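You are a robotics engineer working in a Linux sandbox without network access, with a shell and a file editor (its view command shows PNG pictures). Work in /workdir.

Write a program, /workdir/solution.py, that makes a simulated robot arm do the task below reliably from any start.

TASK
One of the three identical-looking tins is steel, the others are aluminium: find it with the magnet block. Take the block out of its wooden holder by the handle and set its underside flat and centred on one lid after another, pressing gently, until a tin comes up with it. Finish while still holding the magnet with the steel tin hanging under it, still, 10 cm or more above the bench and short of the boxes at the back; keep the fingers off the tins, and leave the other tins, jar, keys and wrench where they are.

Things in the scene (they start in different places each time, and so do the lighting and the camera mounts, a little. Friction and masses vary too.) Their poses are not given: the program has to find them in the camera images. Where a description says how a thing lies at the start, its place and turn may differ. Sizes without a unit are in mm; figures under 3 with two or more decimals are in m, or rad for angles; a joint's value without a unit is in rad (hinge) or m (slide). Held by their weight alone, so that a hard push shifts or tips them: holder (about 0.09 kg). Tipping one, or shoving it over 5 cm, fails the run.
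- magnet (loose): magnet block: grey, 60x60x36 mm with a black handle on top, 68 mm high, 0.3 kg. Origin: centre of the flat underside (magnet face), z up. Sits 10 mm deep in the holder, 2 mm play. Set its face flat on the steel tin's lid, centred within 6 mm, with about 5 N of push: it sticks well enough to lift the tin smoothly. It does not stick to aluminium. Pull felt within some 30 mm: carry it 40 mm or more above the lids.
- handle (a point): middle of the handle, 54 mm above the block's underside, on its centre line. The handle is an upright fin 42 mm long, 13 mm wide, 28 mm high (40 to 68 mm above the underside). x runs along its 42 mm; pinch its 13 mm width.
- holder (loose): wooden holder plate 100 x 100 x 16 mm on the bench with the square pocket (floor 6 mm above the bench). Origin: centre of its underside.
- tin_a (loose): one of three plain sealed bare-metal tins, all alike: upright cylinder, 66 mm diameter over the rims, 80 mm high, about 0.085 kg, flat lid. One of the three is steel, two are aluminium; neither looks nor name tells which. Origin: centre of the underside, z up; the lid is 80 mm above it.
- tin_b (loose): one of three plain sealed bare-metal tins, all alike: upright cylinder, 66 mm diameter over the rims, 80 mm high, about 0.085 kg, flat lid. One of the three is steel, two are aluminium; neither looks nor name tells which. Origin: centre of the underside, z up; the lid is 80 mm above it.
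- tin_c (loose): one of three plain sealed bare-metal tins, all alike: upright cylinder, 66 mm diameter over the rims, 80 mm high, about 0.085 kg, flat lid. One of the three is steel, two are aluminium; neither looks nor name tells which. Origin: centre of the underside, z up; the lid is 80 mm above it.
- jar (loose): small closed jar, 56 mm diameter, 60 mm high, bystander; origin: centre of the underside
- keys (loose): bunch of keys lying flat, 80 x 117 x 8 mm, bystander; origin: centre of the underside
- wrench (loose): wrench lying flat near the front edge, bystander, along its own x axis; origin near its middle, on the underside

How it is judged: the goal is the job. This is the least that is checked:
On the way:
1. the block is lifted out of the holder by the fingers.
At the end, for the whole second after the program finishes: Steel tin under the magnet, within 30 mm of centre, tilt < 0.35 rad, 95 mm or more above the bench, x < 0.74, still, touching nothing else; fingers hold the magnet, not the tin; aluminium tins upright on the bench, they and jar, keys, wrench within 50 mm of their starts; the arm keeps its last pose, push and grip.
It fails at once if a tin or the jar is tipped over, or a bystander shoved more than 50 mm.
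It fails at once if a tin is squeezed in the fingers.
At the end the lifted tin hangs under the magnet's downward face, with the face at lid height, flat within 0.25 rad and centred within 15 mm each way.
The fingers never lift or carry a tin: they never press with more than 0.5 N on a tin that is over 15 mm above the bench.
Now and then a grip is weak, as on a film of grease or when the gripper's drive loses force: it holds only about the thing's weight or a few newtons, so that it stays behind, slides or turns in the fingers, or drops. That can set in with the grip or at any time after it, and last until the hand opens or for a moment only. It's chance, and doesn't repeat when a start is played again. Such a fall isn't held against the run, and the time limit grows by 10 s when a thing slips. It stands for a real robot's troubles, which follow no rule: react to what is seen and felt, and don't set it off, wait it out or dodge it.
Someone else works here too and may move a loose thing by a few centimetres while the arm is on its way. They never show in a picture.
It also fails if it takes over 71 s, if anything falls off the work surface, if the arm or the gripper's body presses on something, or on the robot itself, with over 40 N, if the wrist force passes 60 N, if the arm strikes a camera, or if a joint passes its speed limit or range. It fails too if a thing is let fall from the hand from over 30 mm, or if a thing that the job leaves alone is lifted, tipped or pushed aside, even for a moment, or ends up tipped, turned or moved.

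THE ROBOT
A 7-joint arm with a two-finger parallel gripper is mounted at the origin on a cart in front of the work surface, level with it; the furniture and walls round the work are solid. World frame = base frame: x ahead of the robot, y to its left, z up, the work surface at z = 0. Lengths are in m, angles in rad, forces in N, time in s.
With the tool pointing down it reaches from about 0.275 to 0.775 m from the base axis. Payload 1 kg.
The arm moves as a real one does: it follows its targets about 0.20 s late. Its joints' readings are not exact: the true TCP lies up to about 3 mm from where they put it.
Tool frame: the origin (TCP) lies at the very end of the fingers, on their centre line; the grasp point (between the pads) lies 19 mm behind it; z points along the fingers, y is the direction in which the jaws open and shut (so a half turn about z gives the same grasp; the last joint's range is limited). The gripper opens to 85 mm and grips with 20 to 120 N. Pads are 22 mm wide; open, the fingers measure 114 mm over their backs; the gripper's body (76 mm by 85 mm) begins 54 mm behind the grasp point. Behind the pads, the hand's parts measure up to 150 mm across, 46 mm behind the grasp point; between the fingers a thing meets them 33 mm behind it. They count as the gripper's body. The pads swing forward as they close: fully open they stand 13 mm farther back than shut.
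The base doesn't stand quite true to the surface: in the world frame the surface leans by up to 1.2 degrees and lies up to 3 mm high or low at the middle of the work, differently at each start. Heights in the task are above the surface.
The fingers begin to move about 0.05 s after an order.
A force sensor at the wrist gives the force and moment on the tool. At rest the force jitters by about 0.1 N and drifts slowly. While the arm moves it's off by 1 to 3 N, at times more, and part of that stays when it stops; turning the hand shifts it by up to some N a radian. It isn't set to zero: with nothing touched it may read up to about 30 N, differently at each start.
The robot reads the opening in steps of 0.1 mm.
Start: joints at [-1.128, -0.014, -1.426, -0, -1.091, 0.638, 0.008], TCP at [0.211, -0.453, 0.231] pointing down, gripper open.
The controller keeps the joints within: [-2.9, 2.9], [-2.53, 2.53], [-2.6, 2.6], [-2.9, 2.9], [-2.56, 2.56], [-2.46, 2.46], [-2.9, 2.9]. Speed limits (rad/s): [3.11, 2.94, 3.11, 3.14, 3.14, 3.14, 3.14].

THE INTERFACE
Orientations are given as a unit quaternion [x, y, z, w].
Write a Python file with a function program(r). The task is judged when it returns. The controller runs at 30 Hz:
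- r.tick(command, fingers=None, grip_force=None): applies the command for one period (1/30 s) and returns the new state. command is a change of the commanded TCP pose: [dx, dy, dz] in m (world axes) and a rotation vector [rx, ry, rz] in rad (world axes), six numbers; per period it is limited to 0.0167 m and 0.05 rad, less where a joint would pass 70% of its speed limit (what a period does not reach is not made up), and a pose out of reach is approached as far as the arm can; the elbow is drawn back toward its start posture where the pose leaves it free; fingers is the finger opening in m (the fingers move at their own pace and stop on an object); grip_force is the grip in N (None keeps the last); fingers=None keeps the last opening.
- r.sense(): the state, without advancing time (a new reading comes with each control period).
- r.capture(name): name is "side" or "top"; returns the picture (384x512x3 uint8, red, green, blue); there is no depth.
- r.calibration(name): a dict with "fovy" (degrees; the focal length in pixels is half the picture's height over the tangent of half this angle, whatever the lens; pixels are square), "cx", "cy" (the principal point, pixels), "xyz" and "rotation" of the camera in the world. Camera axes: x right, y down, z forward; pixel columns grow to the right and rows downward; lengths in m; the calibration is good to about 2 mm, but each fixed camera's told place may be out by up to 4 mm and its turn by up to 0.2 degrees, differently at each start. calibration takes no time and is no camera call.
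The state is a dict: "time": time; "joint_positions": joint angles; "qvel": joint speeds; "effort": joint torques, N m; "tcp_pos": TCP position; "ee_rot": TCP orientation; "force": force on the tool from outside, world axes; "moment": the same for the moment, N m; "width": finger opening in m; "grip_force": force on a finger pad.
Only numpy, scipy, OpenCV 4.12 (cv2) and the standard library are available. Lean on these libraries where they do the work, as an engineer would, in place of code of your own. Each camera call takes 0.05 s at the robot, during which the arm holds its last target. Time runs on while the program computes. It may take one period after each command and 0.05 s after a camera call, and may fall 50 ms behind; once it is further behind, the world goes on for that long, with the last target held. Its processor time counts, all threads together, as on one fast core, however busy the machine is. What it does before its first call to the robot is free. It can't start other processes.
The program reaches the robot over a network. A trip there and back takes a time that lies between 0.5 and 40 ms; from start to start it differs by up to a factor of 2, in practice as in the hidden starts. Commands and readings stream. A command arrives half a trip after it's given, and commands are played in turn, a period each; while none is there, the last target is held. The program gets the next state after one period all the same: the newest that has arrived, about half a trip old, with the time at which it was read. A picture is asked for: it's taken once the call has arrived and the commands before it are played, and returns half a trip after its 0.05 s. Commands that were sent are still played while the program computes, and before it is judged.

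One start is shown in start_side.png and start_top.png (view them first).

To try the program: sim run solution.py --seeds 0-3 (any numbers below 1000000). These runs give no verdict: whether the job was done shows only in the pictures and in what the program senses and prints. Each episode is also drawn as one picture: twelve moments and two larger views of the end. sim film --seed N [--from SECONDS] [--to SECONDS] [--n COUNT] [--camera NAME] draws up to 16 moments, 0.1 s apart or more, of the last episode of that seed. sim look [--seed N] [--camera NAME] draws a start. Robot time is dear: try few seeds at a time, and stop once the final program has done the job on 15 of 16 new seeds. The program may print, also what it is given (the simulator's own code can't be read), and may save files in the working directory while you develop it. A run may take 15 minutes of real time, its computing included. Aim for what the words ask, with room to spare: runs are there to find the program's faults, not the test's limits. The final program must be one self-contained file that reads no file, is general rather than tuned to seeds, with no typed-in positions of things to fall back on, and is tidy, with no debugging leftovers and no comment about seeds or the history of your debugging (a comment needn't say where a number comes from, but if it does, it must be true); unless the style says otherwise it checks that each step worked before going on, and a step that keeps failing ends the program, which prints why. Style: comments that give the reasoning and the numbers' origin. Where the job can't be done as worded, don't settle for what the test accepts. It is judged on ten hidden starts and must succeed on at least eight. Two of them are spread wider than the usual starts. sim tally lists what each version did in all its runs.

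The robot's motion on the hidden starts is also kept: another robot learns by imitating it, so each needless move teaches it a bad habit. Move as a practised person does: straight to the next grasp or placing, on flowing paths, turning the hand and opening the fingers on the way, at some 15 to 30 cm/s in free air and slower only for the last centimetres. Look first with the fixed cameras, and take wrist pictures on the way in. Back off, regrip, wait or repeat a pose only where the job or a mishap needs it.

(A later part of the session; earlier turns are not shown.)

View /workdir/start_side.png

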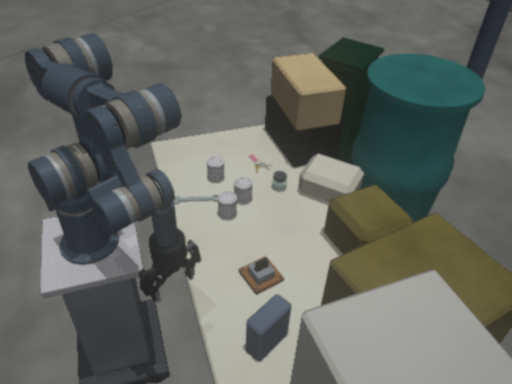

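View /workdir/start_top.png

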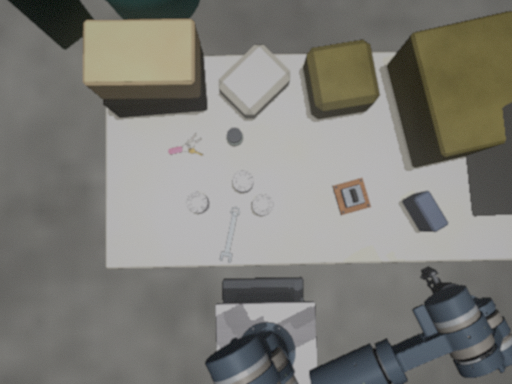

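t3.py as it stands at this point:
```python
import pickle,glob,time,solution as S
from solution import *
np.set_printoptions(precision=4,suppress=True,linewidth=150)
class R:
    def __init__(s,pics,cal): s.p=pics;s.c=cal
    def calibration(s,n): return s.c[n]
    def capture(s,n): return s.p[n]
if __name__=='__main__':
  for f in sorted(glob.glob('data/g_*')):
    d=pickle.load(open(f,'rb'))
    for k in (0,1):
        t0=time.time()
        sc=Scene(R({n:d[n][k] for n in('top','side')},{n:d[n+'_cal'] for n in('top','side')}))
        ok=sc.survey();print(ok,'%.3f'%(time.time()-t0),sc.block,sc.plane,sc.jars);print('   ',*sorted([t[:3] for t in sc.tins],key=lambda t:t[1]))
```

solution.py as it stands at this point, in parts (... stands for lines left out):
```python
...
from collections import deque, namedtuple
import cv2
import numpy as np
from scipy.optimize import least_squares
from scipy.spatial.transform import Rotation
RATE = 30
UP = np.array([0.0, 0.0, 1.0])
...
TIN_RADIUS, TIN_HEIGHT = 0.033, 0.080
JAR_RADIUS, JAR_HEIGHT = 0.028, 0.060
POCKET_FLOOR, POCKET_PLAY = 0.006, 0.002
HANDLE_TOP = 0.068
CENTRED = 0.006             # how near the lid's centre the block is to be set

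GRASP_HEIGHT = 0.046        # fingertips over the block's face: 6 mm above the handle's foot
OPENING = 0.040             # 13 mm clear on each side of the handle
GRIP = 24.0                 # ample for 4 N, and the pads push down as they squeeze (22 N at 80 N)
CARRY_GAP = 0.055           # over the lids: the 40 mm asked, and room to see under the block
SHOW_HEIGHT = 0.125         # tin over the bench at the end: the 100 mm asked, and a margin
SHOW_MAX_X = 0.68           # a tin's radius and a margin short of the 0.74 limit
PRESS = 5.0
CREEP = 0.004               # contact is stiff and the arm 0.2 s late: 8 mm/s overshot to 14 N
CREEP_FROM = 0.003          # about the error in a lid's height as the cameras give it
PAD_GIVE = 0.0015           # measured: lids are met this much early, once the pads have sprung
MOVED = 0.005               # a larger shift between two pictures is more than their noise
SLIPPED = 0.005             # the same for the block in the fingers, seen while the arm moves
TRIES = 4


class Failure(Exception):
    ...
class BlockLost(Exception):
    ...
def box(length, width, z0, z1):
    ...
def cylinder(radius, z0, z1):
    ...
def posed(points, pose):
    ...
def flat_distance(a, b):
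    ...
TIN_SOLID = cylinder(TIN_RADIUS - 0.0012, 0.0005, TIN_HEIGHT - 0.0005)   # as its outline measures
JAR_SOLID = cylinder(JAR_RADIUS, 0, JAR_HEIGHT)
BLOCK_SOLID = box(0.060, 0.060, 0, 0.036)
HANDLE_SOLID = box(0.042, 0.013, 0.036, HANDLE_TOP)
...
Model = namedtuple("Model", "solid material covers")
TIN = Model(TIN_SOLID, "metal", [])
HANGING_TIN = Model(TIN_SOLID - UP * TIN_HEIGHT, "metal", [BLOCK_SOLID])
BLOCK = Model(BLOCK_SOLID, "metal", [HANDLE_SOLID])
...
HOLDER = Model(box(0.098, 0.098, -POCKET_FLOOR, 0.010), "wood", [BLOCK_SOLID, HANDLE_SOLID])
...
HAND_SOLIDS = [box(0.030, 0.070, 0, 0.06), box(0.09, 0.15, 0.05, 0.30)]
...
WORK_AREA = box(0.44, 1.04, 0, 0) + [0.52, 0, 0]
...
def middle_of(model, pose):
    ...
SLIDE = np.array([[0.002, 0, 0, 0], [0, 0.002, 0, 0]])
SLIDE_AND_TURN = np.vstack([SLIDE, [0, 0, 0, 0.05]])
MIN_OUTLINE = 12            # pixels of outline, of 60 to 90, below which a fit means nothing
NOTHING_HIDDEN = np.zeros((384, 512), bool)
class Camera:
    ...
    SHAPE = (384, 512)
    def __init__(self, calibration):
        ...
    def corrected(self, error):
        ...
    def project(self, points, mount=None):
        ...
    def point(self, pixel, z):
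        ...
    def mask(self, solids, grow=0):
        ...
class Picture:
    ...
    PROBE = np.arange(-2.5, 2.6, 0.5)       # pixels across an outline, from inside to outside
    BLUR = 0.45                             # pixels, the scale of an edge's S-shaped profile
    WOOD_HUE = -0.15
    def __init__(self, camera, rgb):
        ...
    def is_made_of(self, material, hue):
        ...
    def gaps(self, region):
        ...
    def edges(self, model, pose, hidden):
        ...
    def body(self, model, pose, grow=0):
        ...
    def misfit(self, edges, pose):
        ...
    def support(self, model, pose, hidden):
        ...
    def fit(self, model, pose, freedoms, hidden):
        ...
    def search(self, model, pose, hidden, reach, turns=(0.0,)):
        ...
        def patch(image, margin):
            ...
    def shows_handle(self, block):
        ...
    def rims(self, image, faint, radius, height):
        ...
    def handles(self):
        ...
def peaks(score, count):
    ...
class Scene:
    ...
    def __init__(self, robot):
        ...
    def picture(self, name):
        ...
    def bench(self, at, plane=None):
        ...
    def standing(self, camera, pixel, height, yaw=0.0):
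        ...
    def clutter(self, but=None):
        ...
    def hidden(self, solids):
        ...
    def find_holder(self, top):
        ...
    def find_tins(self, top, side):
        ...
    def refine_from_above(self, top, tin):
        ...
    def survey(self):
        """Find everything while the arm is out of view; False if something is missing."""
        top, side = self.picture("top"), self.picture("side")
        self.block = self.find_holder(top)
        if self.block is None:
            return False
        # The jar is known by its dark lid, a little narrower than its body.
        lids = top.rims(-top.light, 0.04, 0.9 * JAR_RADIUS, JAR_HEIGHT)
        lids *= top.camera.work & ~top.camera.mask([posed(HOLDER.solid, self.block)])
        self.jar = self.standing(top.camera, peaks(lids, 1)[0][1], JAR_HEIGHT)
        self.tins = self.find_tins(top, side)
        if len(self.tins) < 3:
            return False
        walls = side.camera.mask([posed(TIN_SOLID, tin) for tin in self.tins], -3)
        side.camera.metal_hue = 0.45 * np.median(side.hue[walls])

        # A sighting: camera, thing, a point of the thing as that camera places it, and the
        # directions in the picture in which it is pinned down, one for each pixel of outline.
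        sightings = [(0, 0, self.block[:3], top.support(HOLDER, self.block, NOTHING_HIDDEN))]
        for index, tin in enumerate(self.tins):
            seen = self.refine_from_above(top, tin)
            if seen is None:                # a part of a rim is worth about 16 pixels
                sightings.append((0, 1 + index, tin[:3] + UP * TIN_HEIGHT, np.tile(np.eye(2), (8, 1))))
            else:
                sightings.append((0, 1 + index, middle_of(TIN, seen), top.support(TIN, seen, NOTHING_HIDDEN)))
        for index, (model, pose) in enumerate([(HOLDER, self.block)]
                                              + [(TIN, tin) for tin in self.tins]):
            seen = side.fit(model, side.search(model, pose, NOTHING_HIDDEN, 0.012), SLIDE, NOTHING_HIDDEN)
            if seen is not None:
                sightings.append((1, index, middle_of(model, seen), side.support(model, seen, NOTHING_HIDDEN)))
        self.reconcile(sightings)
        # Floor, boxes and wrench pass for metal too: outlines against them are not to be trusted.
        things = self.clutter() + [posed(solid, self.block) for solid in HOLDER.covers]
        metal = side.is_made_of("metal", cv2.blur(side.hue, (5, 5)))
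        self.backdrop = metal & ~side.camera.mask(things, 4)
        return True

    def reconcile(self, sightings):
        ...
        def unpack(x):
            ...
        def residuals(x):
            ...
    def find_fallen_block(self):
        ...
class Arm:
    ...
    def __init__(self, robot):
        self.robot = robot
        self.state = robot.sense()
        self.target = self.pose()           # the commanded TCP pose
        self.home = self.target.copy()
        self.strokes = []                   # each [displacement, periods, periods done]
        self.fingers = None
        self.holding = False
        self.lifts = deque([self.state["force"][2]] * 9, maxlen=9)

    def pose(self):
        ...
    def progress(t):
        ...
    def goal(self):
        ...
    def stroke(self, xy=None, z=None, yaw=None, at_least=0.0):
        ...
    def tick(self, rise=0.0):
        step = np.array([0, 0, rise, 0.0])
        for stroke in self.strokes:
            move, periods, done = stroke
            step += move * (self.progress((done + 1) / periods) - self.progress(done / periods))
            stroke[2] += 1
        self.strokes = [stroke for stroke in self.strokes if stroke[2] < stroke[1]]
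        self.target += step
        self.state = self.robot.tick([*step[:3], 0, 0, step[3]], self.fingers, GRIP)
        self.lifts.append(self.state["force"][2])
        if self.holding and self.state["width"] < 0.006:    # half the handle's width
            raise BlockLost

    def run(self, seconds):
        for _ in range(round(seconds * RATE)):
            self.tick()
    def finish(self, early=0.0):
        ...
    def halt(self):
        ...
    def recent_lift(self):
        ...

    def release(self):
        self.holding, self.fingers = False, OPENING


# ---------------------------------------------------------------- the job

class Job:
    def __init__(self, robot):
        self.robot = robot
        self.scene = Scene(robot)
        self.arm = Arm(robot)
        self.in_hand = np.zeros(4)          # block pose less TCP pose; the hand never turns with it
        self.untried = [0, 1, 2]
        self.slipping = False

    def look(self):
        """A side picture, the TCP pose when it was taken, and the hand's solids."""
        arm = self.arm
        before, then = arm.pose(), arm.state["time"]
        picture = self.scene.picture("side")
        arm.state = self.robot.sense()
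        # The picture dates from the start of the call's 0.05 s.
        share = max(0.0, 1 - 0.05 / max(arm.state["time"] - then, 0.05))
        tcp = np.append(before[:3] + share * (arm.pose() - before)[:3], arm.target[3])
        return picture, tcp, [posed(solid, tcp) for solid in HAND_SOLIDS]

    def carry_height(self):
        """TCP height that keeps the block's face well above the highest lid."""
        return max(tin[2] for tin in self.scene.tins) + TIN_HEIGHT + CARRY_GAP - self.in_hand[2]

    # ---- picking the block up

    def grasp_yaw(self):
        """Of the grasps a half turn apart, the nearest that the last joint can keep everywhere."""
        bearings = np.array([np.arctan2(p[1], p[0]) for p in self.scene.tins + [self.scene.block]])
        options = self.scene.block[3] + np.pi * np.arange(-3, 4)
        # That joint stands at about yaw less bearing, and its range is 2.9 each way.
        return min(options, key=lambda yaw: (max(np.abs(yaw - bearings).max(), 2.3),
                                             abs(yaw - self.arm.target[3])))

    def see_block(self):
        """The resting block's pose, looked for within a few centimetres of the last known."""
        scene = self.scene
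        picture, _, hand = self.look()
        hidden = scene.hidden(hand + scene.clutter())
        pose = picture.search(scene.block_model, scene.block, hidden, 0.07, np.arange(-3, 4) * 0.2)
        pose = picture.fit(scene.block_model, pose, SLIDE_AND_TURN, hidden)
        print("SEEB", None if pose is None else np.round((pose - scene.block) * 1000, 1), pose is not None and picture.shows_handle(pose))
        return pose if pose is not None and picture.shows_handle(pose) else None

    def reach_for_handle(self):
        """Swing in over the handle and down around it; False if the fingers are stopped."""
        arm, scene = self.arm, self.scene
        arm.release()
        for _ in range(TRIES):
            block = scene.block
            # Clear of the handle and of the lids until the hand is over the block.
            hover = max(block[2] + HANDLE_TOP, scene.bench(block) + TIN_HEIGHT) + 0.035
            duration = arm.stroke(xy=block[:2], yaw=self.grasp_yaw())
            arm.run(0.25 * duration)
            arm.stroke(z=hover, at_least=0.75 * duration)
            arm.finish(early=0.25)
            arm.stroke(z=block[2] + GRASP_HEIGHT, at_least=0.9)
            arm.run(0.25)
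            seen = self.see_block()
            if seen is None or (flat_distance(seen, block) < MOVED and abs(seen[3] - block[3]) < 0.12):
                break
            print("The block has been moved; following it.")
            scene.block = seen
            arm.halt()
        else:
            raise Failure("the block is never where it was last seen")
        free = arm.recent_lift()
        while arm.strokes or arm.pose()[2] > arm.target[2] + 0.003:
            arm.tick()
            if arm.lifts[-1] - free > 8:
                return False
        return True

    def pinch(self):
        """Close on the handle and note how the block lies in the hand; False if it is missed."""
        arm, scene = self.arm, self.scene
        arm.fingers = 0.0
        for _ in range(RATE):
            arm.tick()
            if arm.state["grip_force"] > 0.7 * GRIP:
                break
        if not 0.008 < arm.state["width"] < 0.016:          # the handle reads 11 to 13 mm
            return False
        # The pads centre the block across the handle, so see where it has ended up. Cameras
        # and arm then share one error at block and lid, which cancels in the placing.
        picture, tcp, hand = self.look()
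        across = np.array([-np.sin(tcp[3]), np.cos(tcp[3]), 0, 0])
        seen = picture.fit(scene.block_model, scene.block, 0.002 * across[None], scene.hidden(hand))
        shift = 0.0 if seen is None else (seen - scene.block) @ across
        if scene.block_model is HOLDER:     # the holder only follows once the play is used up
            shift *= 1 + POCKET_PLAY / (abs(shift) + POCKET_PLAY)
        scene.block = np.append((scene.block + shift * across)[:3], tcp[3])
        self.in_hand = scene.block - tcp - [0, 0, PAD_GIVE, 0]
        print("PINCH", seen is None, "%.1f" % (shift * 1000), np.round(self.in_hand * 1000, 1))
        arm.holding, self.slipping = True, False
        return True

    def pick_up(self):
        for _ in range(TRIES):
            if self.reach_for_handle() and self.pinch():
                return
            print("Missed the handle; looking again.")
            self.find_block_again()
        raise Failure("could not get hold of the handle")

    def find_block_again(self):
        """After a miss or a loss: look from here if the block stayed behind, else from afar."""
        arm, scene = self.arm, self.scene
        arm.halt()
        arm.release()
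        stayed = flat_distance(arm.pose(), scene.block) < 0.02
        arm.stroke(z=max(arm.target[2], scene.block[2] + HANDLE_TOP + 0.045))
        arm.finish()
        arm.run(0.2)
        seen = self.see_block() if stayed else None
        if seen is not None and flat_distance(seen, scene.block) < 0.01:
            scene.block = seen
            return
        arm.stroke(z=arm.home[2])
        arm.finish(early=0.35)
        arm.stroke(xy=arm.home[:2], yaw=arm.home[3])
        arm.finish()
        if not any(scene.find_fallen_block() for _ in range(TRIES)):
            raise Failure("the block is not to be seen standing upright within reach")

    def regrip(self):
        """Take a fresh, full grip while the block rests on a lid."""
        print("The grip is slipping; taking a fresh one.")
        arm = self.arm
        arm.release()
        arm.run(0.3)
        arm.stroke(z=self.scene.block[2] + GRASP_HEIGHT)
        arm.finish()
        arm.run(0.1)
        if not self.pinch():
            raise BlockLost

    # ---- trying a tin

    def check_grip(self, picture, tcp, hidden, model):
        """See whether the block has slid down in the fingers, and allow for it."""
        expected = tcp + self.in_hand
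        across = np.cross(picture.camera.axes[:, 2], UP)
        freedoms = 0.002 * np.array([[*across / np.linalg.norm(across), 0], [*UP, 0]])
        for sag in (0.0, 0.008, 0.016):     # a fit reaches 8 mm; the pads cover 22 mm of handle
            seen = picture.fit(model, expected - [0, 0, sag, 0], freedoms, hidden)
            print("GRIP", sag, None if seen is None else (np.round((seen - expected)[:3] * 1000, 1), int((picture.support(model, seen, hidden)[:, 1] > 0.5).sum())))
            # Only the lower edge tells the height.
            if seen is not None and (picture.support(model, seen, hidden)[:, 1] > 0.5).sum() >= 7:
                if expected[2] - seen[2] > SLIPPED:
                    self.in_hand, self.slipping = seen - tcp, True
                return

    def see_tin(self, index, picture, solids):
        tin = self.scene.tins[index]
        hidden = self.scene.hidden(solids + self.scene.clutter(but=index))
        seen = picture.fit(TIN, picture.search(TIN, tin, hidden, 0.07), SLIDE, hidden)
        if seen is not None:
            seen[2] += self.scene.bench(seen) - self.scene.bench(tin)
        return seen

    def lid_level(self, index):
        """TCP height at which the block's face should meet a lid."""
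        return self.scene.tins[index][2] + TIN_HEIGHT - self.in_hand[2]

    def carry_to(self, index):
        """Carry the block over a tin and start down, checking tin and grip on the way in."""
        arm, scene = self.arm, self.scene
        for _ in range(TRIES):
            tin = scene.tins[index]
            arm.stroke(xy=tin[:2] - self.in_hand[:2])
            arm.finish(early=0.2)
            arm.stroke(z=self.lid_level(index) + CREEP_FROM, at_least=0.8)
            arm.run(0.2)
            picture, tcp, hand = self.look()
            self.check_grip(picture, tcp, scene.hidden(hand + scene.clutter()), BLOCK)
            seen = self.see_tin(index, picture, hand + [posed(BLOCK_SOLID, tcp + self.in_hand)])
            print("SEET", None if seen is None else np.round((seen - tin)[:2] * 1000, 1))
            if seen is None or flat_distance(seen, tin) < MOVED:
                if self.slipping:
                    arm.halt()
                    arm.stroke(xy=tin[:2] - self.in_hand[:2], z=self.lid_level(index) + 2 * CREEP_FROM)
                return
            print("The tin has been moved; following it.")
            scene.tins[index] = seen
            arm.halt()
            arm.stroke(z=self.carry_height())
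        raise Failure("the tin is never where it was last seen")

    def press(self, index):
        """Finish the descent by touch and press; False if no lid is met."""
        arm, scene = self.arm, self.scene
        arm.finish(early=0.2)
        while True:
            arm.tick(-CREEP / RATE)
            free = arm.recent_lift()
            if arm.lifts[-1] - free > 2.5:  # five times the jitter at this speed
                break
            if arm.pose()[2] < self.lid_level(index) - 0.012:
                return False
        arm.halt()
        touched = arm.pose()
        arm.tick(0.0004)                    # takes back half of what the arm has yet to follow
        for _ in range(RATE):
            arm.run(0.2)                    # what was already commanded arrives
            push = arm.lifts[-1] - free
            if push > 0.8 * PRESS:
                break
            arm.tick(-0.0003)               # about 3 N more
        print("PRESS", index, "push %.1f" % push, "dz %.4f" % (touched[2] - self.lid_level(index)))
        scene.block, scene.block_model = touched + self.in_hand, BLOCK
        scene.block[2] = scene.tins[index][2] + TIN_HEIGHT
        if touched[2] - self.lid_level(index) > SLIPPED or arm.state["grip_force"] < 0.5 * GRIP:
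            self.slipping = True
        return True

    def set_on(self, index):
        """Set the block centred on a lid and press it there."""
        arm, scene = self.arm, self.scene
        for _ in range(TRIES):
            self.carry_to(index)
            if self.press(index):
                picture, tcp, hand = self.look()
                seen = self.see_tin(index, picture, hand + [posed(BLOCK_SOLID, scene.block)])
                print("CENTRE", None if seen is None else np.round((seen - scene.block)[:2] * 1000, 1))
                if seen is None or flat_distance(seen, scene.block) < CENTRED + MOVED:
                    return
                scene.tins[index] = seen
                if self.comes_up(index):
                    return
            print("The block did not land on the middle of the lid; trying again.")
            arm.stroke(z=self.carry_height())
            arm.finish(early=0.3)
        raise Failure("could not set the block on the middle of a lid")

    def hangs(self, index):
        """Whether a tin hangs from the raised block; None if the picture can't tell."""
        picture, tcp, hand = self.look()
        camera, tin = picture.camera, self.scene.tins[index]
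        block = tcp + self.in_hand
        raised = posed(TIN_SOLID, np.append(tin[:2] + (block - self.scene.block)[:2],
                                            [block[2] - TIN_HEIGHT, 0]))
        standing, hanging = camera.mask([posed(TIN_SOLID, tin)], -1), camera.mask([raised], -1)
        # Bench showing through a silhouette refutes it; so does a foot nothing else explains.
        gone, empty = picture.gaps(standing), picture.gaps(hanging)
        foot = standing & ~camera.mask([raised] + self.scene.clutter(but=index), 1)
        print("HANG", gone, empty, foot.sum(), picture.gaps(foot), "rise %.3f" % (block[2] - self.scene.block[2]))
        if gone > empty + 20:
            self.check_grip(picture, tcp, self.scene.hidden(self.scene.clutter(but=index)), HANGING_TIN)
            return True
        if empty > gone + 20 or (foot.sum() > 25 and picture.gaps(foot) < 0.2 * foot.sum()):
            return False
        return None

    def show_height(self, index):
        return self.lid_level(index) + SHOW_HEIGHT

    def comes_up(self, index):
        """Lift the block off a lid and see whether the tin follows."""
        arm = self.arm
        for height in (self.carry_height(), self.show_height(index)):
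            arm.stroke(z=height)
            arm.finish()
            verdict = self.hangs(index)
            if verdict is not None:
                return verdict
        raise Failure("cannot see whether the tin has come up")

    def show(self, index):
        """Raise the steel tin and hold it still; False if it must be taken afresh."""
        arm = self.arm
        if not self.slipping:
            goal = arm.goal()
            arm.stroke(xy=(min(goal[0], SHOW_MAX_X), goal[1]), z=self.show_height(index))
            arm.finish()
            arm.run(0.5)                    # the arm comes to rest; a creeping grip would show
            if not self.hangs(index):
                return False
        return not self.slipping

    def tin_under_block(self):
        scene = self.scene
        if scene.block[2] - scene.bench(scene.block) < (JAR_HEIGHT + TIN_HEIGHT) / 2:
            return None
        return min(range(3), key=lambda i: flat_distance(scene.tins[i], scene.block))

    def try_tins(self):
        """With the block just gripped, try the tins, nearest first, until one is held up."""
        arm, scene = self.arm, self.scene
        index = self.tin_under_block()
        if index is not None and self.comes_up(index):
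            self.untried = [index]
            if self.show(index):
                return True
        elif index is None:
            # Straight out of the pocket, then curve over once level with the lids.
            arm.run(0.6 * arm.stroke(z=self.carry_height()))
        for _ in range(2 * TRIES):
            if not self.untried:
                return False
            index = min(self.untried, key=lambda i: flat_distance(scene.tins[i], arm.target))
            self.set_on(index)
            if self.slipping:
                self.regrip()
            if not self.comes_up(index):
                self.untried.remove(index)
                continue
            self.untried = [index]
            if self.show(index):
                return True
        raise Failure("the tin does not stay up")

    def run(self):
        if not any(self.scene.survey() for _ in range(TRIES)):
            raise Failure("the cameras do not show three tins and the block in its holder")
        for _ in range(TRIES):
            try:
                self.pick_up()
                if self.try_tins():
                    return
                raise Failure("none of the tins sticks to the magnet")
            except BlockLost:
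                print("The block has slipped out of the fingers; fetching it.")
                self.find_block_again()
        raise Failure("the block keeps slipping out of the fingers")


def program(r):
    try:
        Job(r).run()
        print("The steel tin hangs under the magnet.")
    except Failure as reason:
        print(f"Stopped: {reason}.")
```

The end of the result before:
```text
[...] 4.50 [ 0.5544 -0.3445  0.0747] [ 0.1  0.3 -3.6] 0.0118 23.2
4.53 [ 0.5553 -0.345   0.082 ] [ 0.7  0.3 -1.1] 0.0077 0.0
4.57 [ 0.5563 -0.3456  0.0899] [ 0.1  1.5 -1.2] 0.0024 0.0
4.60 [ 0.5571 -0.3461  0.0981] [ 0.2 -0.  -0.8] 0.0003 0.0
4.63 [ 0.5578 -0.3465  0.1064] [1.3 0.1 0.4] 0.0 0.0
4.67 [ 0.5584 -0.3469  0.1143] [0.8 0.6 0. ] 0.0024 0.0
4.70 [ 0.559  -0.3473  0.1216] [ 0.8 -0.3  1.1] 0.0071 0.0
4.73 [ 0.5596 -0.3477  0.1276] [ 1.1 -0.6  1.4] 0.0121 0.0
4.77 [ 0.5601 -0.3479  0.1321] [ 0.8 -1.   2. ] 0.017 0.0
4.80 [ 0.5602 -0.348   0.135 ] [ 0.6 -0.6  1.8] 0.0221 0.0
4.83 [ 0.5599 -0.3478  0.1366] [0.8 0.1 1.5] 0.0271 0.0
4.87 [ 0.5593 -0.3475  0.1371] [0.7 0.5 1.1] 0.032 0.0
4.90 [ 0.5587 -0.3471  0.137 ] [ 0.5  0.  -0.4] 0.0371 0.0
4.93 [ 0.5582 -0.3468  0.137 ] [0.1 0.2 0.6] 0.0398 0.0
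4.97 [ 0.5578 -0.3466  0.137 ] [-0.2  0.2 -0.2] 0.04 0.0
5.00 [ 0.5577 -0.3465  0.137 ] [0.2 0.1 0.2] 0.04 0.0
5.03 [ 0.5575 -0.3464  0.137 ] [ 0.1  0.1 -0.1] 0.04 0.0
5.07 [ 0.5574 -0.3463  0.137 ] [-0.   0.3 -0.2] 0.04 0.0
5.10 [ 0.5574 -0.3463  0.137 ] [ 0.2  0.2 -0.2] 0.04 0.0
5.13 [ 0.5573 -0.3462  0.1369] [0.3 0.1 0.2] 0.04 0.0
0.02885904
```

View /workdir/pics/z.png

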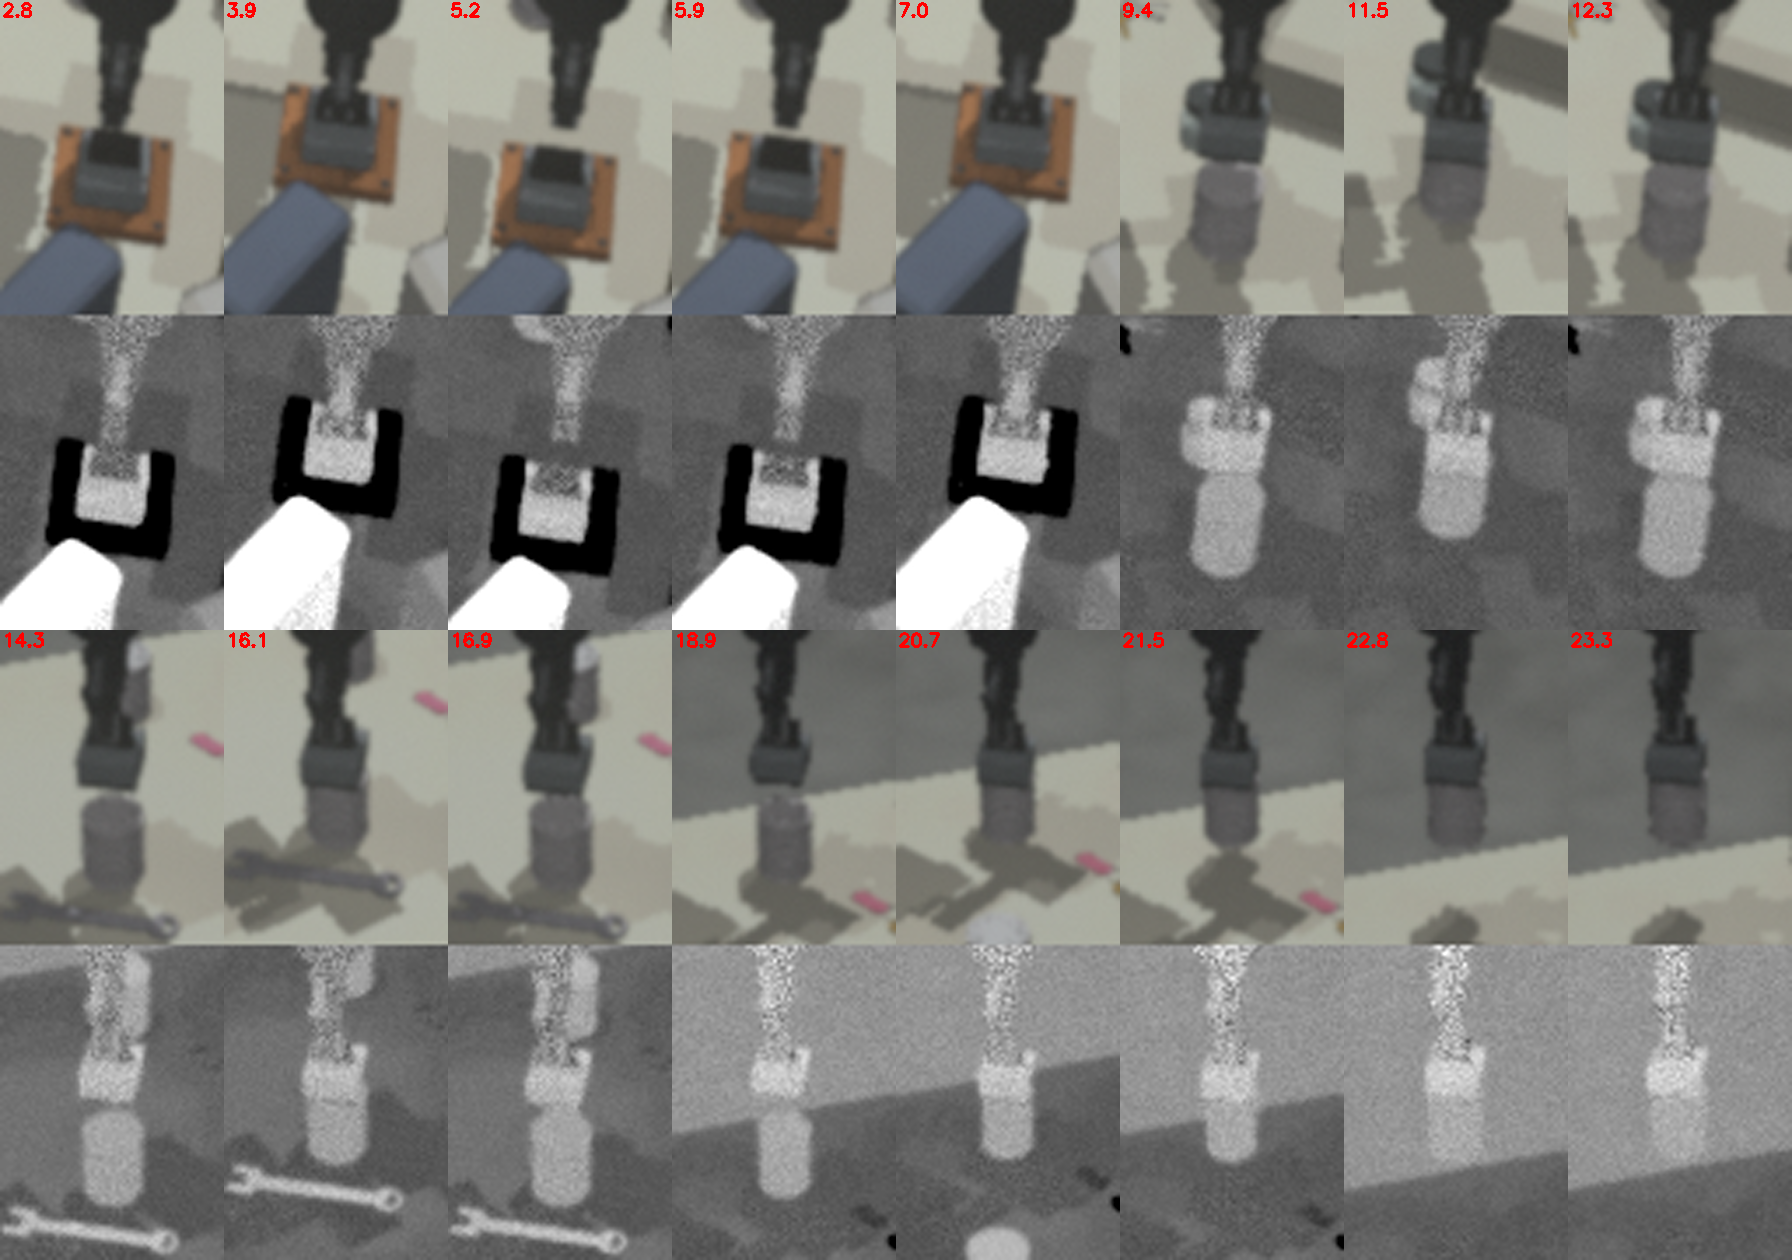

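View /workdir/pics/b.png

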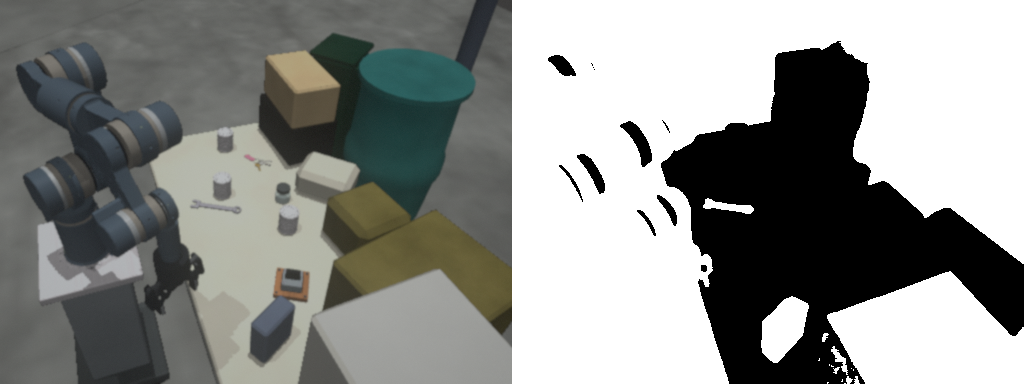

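```bash
cd /workdir; python3 - <<'E'
s=open('solution.py').read()
def rep(a,b,n=1):
    global s
    assert s.count(a)>=1,a
    s=s.replace(a,b)
rep('''        self.backdrop = metal & ~side.camera.mask(things, 4)
''','''        metal &= ~side.camera.mask(things, 3)
        self.backdrop = cv2.morphologyEx(metal.view(np.uint8), cv2.MORPH_CLOSE, np.ones((1, 31))) > 0
''')
rep('CARRY_GAP = 0.055','CARRY_GAP = 0.060')
rep('PAD_GIVE = 0.0015','PAD_GIVE = 0.0010')
rep('''        self.holding = False
        self.lifts''','''        self.holding = self.slipping = False
        self.lifts''')
rep('''            raise BlockLost

    def run(''','''            raise BlockLost
        if self.holding and self.state["grip_force"] < 0.5 * GRIP:
            self.slipping = True

    def run(''')
rep('''        self.holding, self.fingers = False, OPENING
''','''        self.holding, self.slipping, self.fingers = False, False, OPENING

    def squeeze(self):
        """Shut the fingers until they stop; True if they have a firm hold of the handle."""
        self.fingers = 0.0
        for _ in range(RATE // 2):          # they shut at 0.15 m/s
            self.tick()
            if self.state["grip_force"] > 0.7 * GRIP:
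                break
        self.holding = 0.008 < self.state["width"] < 0.016 and self.state["grip_force"] > 0.7 * GRIP
        return self.holding
''')
a=s.index("class Job:");b=s.index("def program(r)")
s=s[:a]+'''class Job:
    def __init__(self, robot):
        self.robot = robot
        self.scene = Scene(robot)
        self.arm = Arm(robot)
        self.in_hand = np.zeros(4)          # block pose less TCP pose; the hand never turns with it
        self.presses = [0, 0, 0]            # how often each tin has been tried in vain
        self.steel = None

    def look(self):
        """A side picture, the TCP pose when it was taken, and the hand's solids."""
        arm = self.arm
        before, then = arm.pose(), arm.state["time"]
        picture = self.scene.picture("side")
        arm.state = self.robot.sense()
        # The picture dates from the start of the call's 0.05 s.
        share = 1 - 0.05 / max(arm.state["time"] - then, 0.05)
        tcp = np.append(before[:3] + share * (arm.pose() - before)[:3], arm.target[3])
        return picture, tcp, [posed(solid, tcp) for solid in HAND_SOLIDS]

    def lid_level(self, index):
        """TCP height at which the block's face should meet a lid."""
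        return self.scene.tins[index][2] + TIN_HEIGHT - self.in_hand[2]

    def carry_level(self):
        return max(map(self.lid_level, range(3))) + CARRY_GAP

    def nearest_tin(self, place):
        return min(range(3), key=lambda index: flat_distance(self.scene.tins[index], place))

    def tin_under_block(self):
        scene = self.scene
        raised = scene.block[2] - scene.bench(scene.block) > (JAR_HEIGHT + TIN_HEIGHT) / 2
        return self.nearest_tin(scene.block) if raised else None

    def note_block_on(self, index, tcp):
        self.scene.block, self.scene.block_model = tcp + self.in_hand, BLOCK
        self.scene.block[2:] = self.scene.tins[index][2] + TIN_HEIGHT, self.arm.target[3]

    # ---- picking the block up

    def grasp_yaw(self):
        """Of the grasps a half turn apart, the nearest that the last joint can keep everywhere."""
        bearings = np.array([np.arctan2(p[1], p[0]) for p in self.scene.tins + [self.scene.block]])
        options = self.scene.block[3] + np.pi * np.arange(-3, 4)
        # That joint stands at about yaw less bearing; 2.3 is well inside its 2.9 each way.
        return min(options, key=lambda yaw: (max(np.abs(yaw - bearings).max(), 2.3),
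                                             abs(yaw - self.arm.target[3])))

    def see_block(self):
        """The resting block's pose, looked for within a few centimetres of the last known."""
        scene = self.scene
        picture, _, hand = self.look()
        hidden = scene.hidden(hand + scene.clutter(but=self.tin_under_block()))
        pose = picture.search(scene.block_model, scene.block, hidden, LOOK_AROUND, np.arange(-3, 4) * 0.2)
        pose = picture.fit(scene.block_model, pose, SLIDE_AND_TURN, hidden)
        print("SEEB", None if pose is None else np.round((pose - scene.block) * 1000, 1), pose is not None and picture.shows_handle(pose))
        return pose if pose is not None and picture.shows_handle(pose) else None

    def swing_over_handle(self):
        """Swing in over the handle and start down, checking on the way that it is still there."""
        arm, scene = self.arm, self.scene
        arm.release()
        for _ in range(TRIES):
            block = scene.block
            # Clear of the handle and of the lids until the hand is over the block.
            hover = max(block[2] + HANDLE_TOP, scene.bench(block) + TIN_HEIGHT) + 0.045
            duration = arm.stroke(xy=block[:2], yaw=self.grasp_yaw())
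            arm.run(0.25 * duration)
            arm.stroke(z=hover, at_least=0.75 * duration)
            arm.finish(early=OVERLAP)
            arm.stroke(z=block[2] + GRASP_HEIGHT, at_least=1.0)
            arm.run(OVERLAP)
            seen = self.see_block()
            # Unseen, it is still best sought where it was; the fingers will tell.
            if seen is None or (flat_distance(seen, block) < MOVED and abs(seen[3] - block[3]) < 0.1):
                return
            print("The block has been moved; following it.")
            scene.block = seen
            arm.halt()
        raise Failure("the block is never where it was last seen")

    def settle_round_handle(self):
        """Finish the descent; False if the fingers land on something or the arm falls short."""
        arm = self.arm
        free, goal = arm.recent_lift(), arm.goal()
        for _ in range(2 * RATE):
            arm.tick()
            if arm.lifts[-1] - free > 8:    # well over the 3 N that motion alone causes
                arm.halt()
                arm.tick(min(arm.pose()[2] - arm.target[2] + 0.002, 0.016))
                return False
            if np.linalg.norm((arm.pose() - goal)[:3]) < 0.004:
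                return True                 # the rest is made up while the fingers shut
        return False

    def pinch(self):
        """Close on the handle and note how the block lies in the hand; False if it is missed."""
        arm, scene = self.arm, self.scene
        if not arm.squeeze():
            return False
        # The pads centre the block across the handle, so see where it has ended up. Cameras
        # and arm then share one error at block and lid, which cancels in the placing.
        picture, tcp, hand = self.look()
        across = np.array([-np.sin(tcp[3]), np.cos(tcp[3]), 0, 0])
        shift = 0.0
        if self.tin_under_block() is None:  # on a lid too little of its outline shows
            seen = picture.fit(scene.block_model, scene.block, 0.002 * across[None], scene.hidden(hand))
            if seen is not None:
                shift = (seen - scene.block) @ across
        else:
            shift = (tcp + self.in_hand - scene.block) @ across
        if scene.block_model is HOLDER:     # the holder only follows once the play is used up
            shift *= 1 + POCKET_PLAY / (abs(shift) + POCKET_PLAY)
        scene.block = np.append((scene.block + shift * across)[:3], tcp[3])
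        self.in_hand = scene.block - tcp - [0, 0, PAD_GIVE, 0]
        print("PINCH", "%.1f" % (shift * 1000), np.round(self.in_hand * 1000, 1))
        return True

    def pick_up(self, lost):
        """Get the handle into the fingers; `lost` if the block has first to be found again."""
        for _ in range(TRIES):
            if lost and self.block_stayed_behind():
                self.arm.stroke(xy=self.scene.block[:2], yaw=self.grasp_yaw())
                self.arm.run(0.1)
                self.arm.stroke(z=self.scene.block[2] + GRASP_HEIGHT, at_least=0.9)
            else:
                if lost:
                    self.stand_back_and_look()
                self.swing_over_handle()
            if self.settle_round_handle() and self.pinch():
                return
            print("No firm hold of the handle; looking again.")
            lost = True
        raise Failure("could not get hold of the handle")

    def block_stayed_behind(self):
        """Open the hand, clear the handle and see whether the block rests right below."""
        arm, scene = self.arm, self.scene
        arm.halt()
        arm.release()
        index = self.nearest_tin(arm.target)
        if flat_distance(scene.tins[index], arm.target) < 0.02:
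            self.note_block_on(index, arm.target)
        if flat_distance(scene.block, arm.target) > 0.02:
            return False
        arm.stroke(z=max(arm.target[2], scene.block[2] + HANDLE_TOP + 0.045))
        arm.finish()
        arm.run(0.2)
        seen = self.see_block()
        if seen is None or flat_distance(seen, scene.block) > 0.012:
            return False
        scene.block = seen
        return True

    def stand_back_and_look(self):
        """Take the arm out of the top camera's view, and find where the block has fallen."""
        arm = self.arm
        arm.stroke(z=arm.home[2])
        arm.finish(early=OVERLAP)
        arm.stroke(xy=arm.home[:2], yaw=arm.home[3])
        arm.finish()
        if not any(self.scene.find_fallen_block() for _ in range(TRIES)):
            raise Failure("the block is not to be seen standing upright within reach")

    def regrip(self):
        """Take a fresh, full grip while the block rests on a lid."""
        print("The grip is slipping; taking a fresh one.")
        self.arm.release()
        self.arm.run(0.2)
        self.arm.stroke(z=self.scene.block[2] + GRASP_HEIGHT)
        if not (self.settle_round_handle() and self.pinch()):
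            raise BlockLost

    # ---- trying a tin

    def check_grip(self, picture, tcp, hidden, model):
        """See whether the block has slid down in the fingers, and allow for it."""
        expected = tcp + self.in_hand
        across = np.cross(picture.camera.axes[:, 2], UP)
        freedoms = 0.002 * np.array([[*across / np.linalg.norm(across), 0], [*UP, 0]])
        for sag in (0.0, 0.008, 0.016):     # a fit reaches 8 mm; the pads cover 22 mm of handle
            seen = picture.fit(model, expected - [0, 0, sag, 0], freedoms, hidden)
            if seen is None:
                continue
            # Only the lower edge tells the height, and only with the sides that belong to it.
            normals = picture.support(model, seen, hidden)
            print("GRIP", sag, np.round((seen - expected)[:3] * 1000, 1), (normals[:, 1] > 0.5).sum(), (np.abs(normals[:, 0]) > 0.8).sum())
            if (normals[:, 1] > 0.5).sum() >= 8 and (np.abs(normals[:, 0]) > 0.8).sum() >= 8:
                if expected[2] - seen[2] > SLIPPED:
                    self.in_hand[2] -= expected[2] - seen[2]
                    self.arm.slipping = True
                return

    def see_tin(self, index, picture, solids):
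        """A standing tin's pose, looked for within a few centimetres of the last known."""
        scene, tin = self.scene, self.scene.tins[index]
        hidden = scene.hidden(solids + scene.clutter(but=index))
        seen = picture.fit(TIN, picture.search(TIN, tin, hidden, LOOK_AROUND), SLIDE, hidden)
        if seen is None or len(picture.support(TIN, seen, hidden)) < 2 * MIN_OUTLINE:
            return None
        seen[2] = scene.bench(seen)
        return seen

    def carry_to(self, index):
        """Carry the block over a tin and start down, checking tin and grip on the way in."""
        arm, scene = self.arm, self.scene
        for _ in range(TRIES):
            tin = scene.tins[index]
            arm.stroke(xy=tin[:2] - self.in_hand[:2])
            arm.finish(early=OVERLAP)
            arm.stroke(z=self.lid_level(index) + CREEP_FROM, at_least=0.95)
            arm.run(OVERLAP)
            picture, tcp, hand = self.look()
            self.check_grip(picture, tcp, scene.hidden(hand + scene.clutter()), BLOCK)
            seen = self.see_tin(index, picture, hand + [posed(BLOCK_SOLID, tcp + self.in_hand)])
            print("SEET", None if seen is None else np.round((seen - tin)[:2] * 1000, 1))
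            if seen is None or flat_distance(seen, tin) < MOVED:
                if arm.slipping:            # the face hangs lower than planned, and may go on sinking
                    arm.halt()
                    arm.stroke(z=self.lid_level(index) + 2 * CREEP_FROM, at_least=0.8)
                return
            print("The tin has been moved; following it.")
            scene.tins[index] = seen
            arm.halt()
            arm.stroke(z=self.carry_level())
        raise Failure("the tin is never where it was last seen")

    def press(self, index):
        """Finish the descent by touch and press; False if no lid is met."""
        arm = self.arm
        floor = self.lid_level(index) - (0.025 if arm.slipping else 0.010)
        arm.finish(early=0.15)
        while True:
            arm.tick(-CREEP / RATE)
            free = arm.recent_lift()
            if arm.lifts[-1] - free > 2.2:  # the block's 3 N come off the fingers at the first touch
                break
            if arm.target[2] < floor:
                return False
        arm.halt()
        touched = arm.pose()
        arm.tick(0.0004)                    # takes back half of what the arm has yet to follow
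        for _ in range(2 * TRIES):
            arm.run(0.23)
            push = arm.lifts[-1] - free
            if push > 0.8 * PRESS:
                break
            arm.tick(-0.0002)               # about 2 N more
        else:
            arm.slipping = True             # the push doesn't build up: the pads slide down the handle
        early = touched[2] - self.lid_level(index)
        print("PRESS", index, "push %.1f" % push, "dz %.4f" % early)
        if early > SLIPPED:
            arm.slipping = True
        self.in_hand[2] -= early            # most of that error will be the same at the next lid
        self.note_block_on(index, touched)
        return True

    def try_tin(self, index):
        """Press the block on the middle of a lid and lift it; True if the tin comes up."""
        arm, scene = self.arm, self.scene
        for _ in range(TRIES):
            self.carry_to(index)
            if self.press(index):
                picture, _, hand = self.look()
                seen = self.see_tin(index, picture, hand + [posed(BLOCK_SOLID, scene.block)])
                print("CENTRE", None if seen is None else np.round((seen - scene.block)[:2] * 1000, 1))
                # Only a plain miss counts: this half-hidden outline is itself good to 2 mm or so.
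                centred = seen is None or flat_distance(seen, scene.block) < CENTRED + 0.002
                if not centred:
                    scene.tins[index] = seen
                if arm.slipping:
                    self.regrip()
                if self.comes_up(index):
                    return True
                if centred:
                    return False
            else:
                arm.stroke(z=self.carry_level())
                arm.finish(early=OVERLAP)
            print("The block did not land on the middle of the lid; trying again.")
        raise Failure("could not set the block on the middle of a lid")

    def hangs(self, index):
        """Whether a tin hangs from the raised block; None if the picture can't tell."""
        scene = self.scene
        picture, tcp, _ = self.look()
        camera, tin = picture.camera, scene.tins[index]
        raised = posed(TIN_SOLID, tin + np.append((tcp + self.in_hand - scene.block)[:3], 0))
        standing, hanging = camera.mask([posed(TIN_SOLID, tin)], -1), camera.mask([raised], -1)
        # Bench showing through a silhouette refutes it. A tin's is some 300 pixels.
        gone, empty = picture.gaps(standing), picture.gaps(hanging)
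        foot = standing & ~camera.mask([raised] + scene.clutter(but=index), 1)
        print("HANG", gone, empty, foot.sum(), picture.gaps(foot), "rise %.3f" % ((tcp + self.in_hand)[2] - scene.block[2]))
        if empty > gone + 20 or empty > 0.3 * hanging.sum():
            return False
        if gone > empty + 20:
            self.check_grip(picture, tcp, scene.hidden(scene.clutter(but=index)), HANGING_TIN)
            return True
        # The gap under the block may be filled by what stands behind; then look for the foot.
        if foot.sum() > 25 and picture.gaps(foot) < 0.2 * foot.sum():
            return False
        return None

    def comes_up(self, index):
        """Lift the block off a lid and see whether the tin follows."""
        for level, early in ((self.carry_level(), 0.1), (self.lid_level(index) + SHOW_HEIGHT, 0.0)):
            self.arm.stroke(z=level, at_least=0.75)
            self.arm.finish(early)
            verdict = self.hangs(index)
            if verdict is not None:
                return verdict
        raise Failure("cannot see whether the tin has come up")

    def hold_up(self, index):
        """Raise the steel tin and hold it still; False if it has come off the magnet."""
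        arm, scene = self.arm, self.scene
        for _ in range(TRIES):
            if not arm.slipping:
                x, y = arm.goal()[:2]
                arm.stroke(xy=(min(x, SHOW_MAX_X), y), z=self.lid_level(index) + SHOW_HEIGHT)
                arm.finish()
                arm.run(0.5)                # the arm comes to rest; a creeping grip would show
                if self.hangs(index) is False:
                    return False
            if not arm.slipping:
                return True
            # Stand the tin down again before the handle slides out altogether.
            arm.halt()
            arm.stroke(xy=(scene.block - self.in_hand)[:2], z=self.lid_level(index) + 2 * CREEP_FROM)
            if not self.press(index):
                raise Failure("could not stand the tin down for a fresh grip")
            self.regrip()
            if not self.comes_up(index):
                return False
        raise Failure("the grip keeps slipping")

    def next_tin(self):
        """The steel tin once known, else the nearest of those tried least."""
        if self.steel is not None:
            return self.steel
        return min(range(3), key=lambda index: (
            self.presses[index], flat_distance(self.scene.tins[index], self.arm.target)))

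    def find_steel(self):
        """With the block just gripped, try the tins in turn until one is held up."""
        index = self.tin_under_block()
        if index is None:
            # Straight up out of the pocket, curving over only once level with the lids.
            self.arm.run(0.62 * self.arm.stroke(z=self.carry_level(), at_least=1.2))
        came_up = index is not None and self.comes_up(index)
        while True:
            if came_up:
                self.steel = index
                if self.hold_up(index):
                    return
                print("The tin has come off the magnet; fetching it.")
                self.presses[index] += 1
            index = self.next_tin()
            if self.presses[index] >= 2:
                raise Failure("no tin stays on the magnet after two tries")
            came_up = self.try_tin(index)
            self.presses[index] += not came_up

    def run(self):
        if not any(self.scene.survey() for _ in range(TRIES)):
            raise Failure("the cameras do not show three tins and the block in its holder")
        for attempt in range(TRIES):
            try:
                self.pick_up(lost=attempt > 0)
                self.find_steel()
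                break
            except BlockLost:
                print("The block has slipped out of the fingers; fetching it.")
        else:
            raise Failure("the block keeps slipping out of the fingers")
        if flat_distance(self.scene.block, self.scene.tins[self.steel]) > 0.015:
            raise Failure("the steel tin is up, but has stuck more than 15 mm off centre")


'''+s[b:]
rep('''TRIES = 4''','''LOOK_AROUND = 0.07          # how far a thing may have been moved: "a few centimetres"
OVERLAP = 0.35              # s by which one stroke runs into the next
TRIES = 4''')
open('solution.py','w').write(s)
E
cat > t12.py <<'E'
from t3 import *
# block outline bias on recorded in-air pictures
B=[]
for f in sorted(glob.glob('data/r_*'))[2:]:
    d=pickle.load(open(f,'rb'))
    sc=Scene(R({n:im for n,im,_,_ in d['pics'][:2]},d['cal']));sc.survey();ih=None
    for n,im,s,k in d['pics'][2:14]:
        A=Rotation.from_quat(s['ee_rot']).as_matrix();tcp=np.r_[s['tcp_pos'],np.arctan2(A[1,0],A[0,0])]
        if s['width']>.02: continue
        if ih is None: ih=np.r_[(sc.block-tcp)[:3],0];continue
        if tcp[2]<.16 or np.abs(s['qvel']).max()>.3: continue
        p=Picture(sc.cameras['side'],im);hid=sc.hidden([posed(x,tcp) for x in HAND_SOLIDS]+sc.clutter())
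        ed=p.edges(BLOCK,tcp+ih,hid);m=p.misfit(ed,tcp+ih);n=ed[2]
        B.append([np.median(m[k]) if k.sum()>2 else np.nan for k in(n[:,0]<-.8,n[:,0]>.8,n[:,1]<-.5,n[:,1]>.5)]);print(np.round(B[-1],2),(n[:,1]>.5).sum(),round(tcp[2],3))
print(np.nanmean(B,0),np.nanstd(B,0))
E
python3 t12.py
```

```text
[0.77  nan 0.8  0.62] 15 0.183
[ 0.34   nan  1.01 -0.08] 10 0.178
[0.31 1.1  0.63 0.54] 13 0.252
[ 0.83  0.67   nan -0.01] 18 0.186
[ 0.87  0.57   nan -0.54] 10 0.181
[ 0.74   nan   nan -0.06] 6 0.256
[0.99 0.45  nan 0.75] 4 0.184
[0.98 0.31  nan 0.31] 3 0.18
[0.77  nan  nan 0.57] 5 0.184
[0.91  nan  nan  nan] 2 0.18
[0.8  0.14  nan  nan] 1 0.254
[ nan 0.12  nan  nan] 0 0.187
[ nan 0.14  nan  nan] 1 0.183
[0.97 0.61  nan 0.74] 3 0.186
[0.77 0.56  nan 0.48] 4 0.183
[nan nan nan nan] 0 0.186
[nan nan nan nan] 0 0.183
[0.51 0.42  nan  nan] 2 0.186
[0.31 0.39  nan  nan] 0 0.181
[0.23 0.55  nan  nan] 0 0.255
[0.28 0.36  nan 0.35] 6 0.187
[0.2  0.32  nan  nan] 0 0.183
[nan 0.3 nan nan] 0 0.256
[0.96 0.5   nan 0.5 ] 7 0.189
[ 0.66  0.61   nan -0.36] 6 0.186
[0.71 0.15  nan 0.46] 12 0.191
[0.34 0.37  nan  nan] 0 0.185
[0.18 0.39  nan  nan] 0 0.256
[ nan 0.63  nan  nan] 0 0.183
[ nan 0.62  nan  nan] 0 0.18
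[0.34 0.81  nan 0.55] 4 0.184
[ 0.35  0.84   nan -0.01] 4 0.179
[nan nan nan nan] 0 0.183
[0.605  0.4779 0.8123 0.2834] [0.2812 0.2333 0.1579 0.3744]
```

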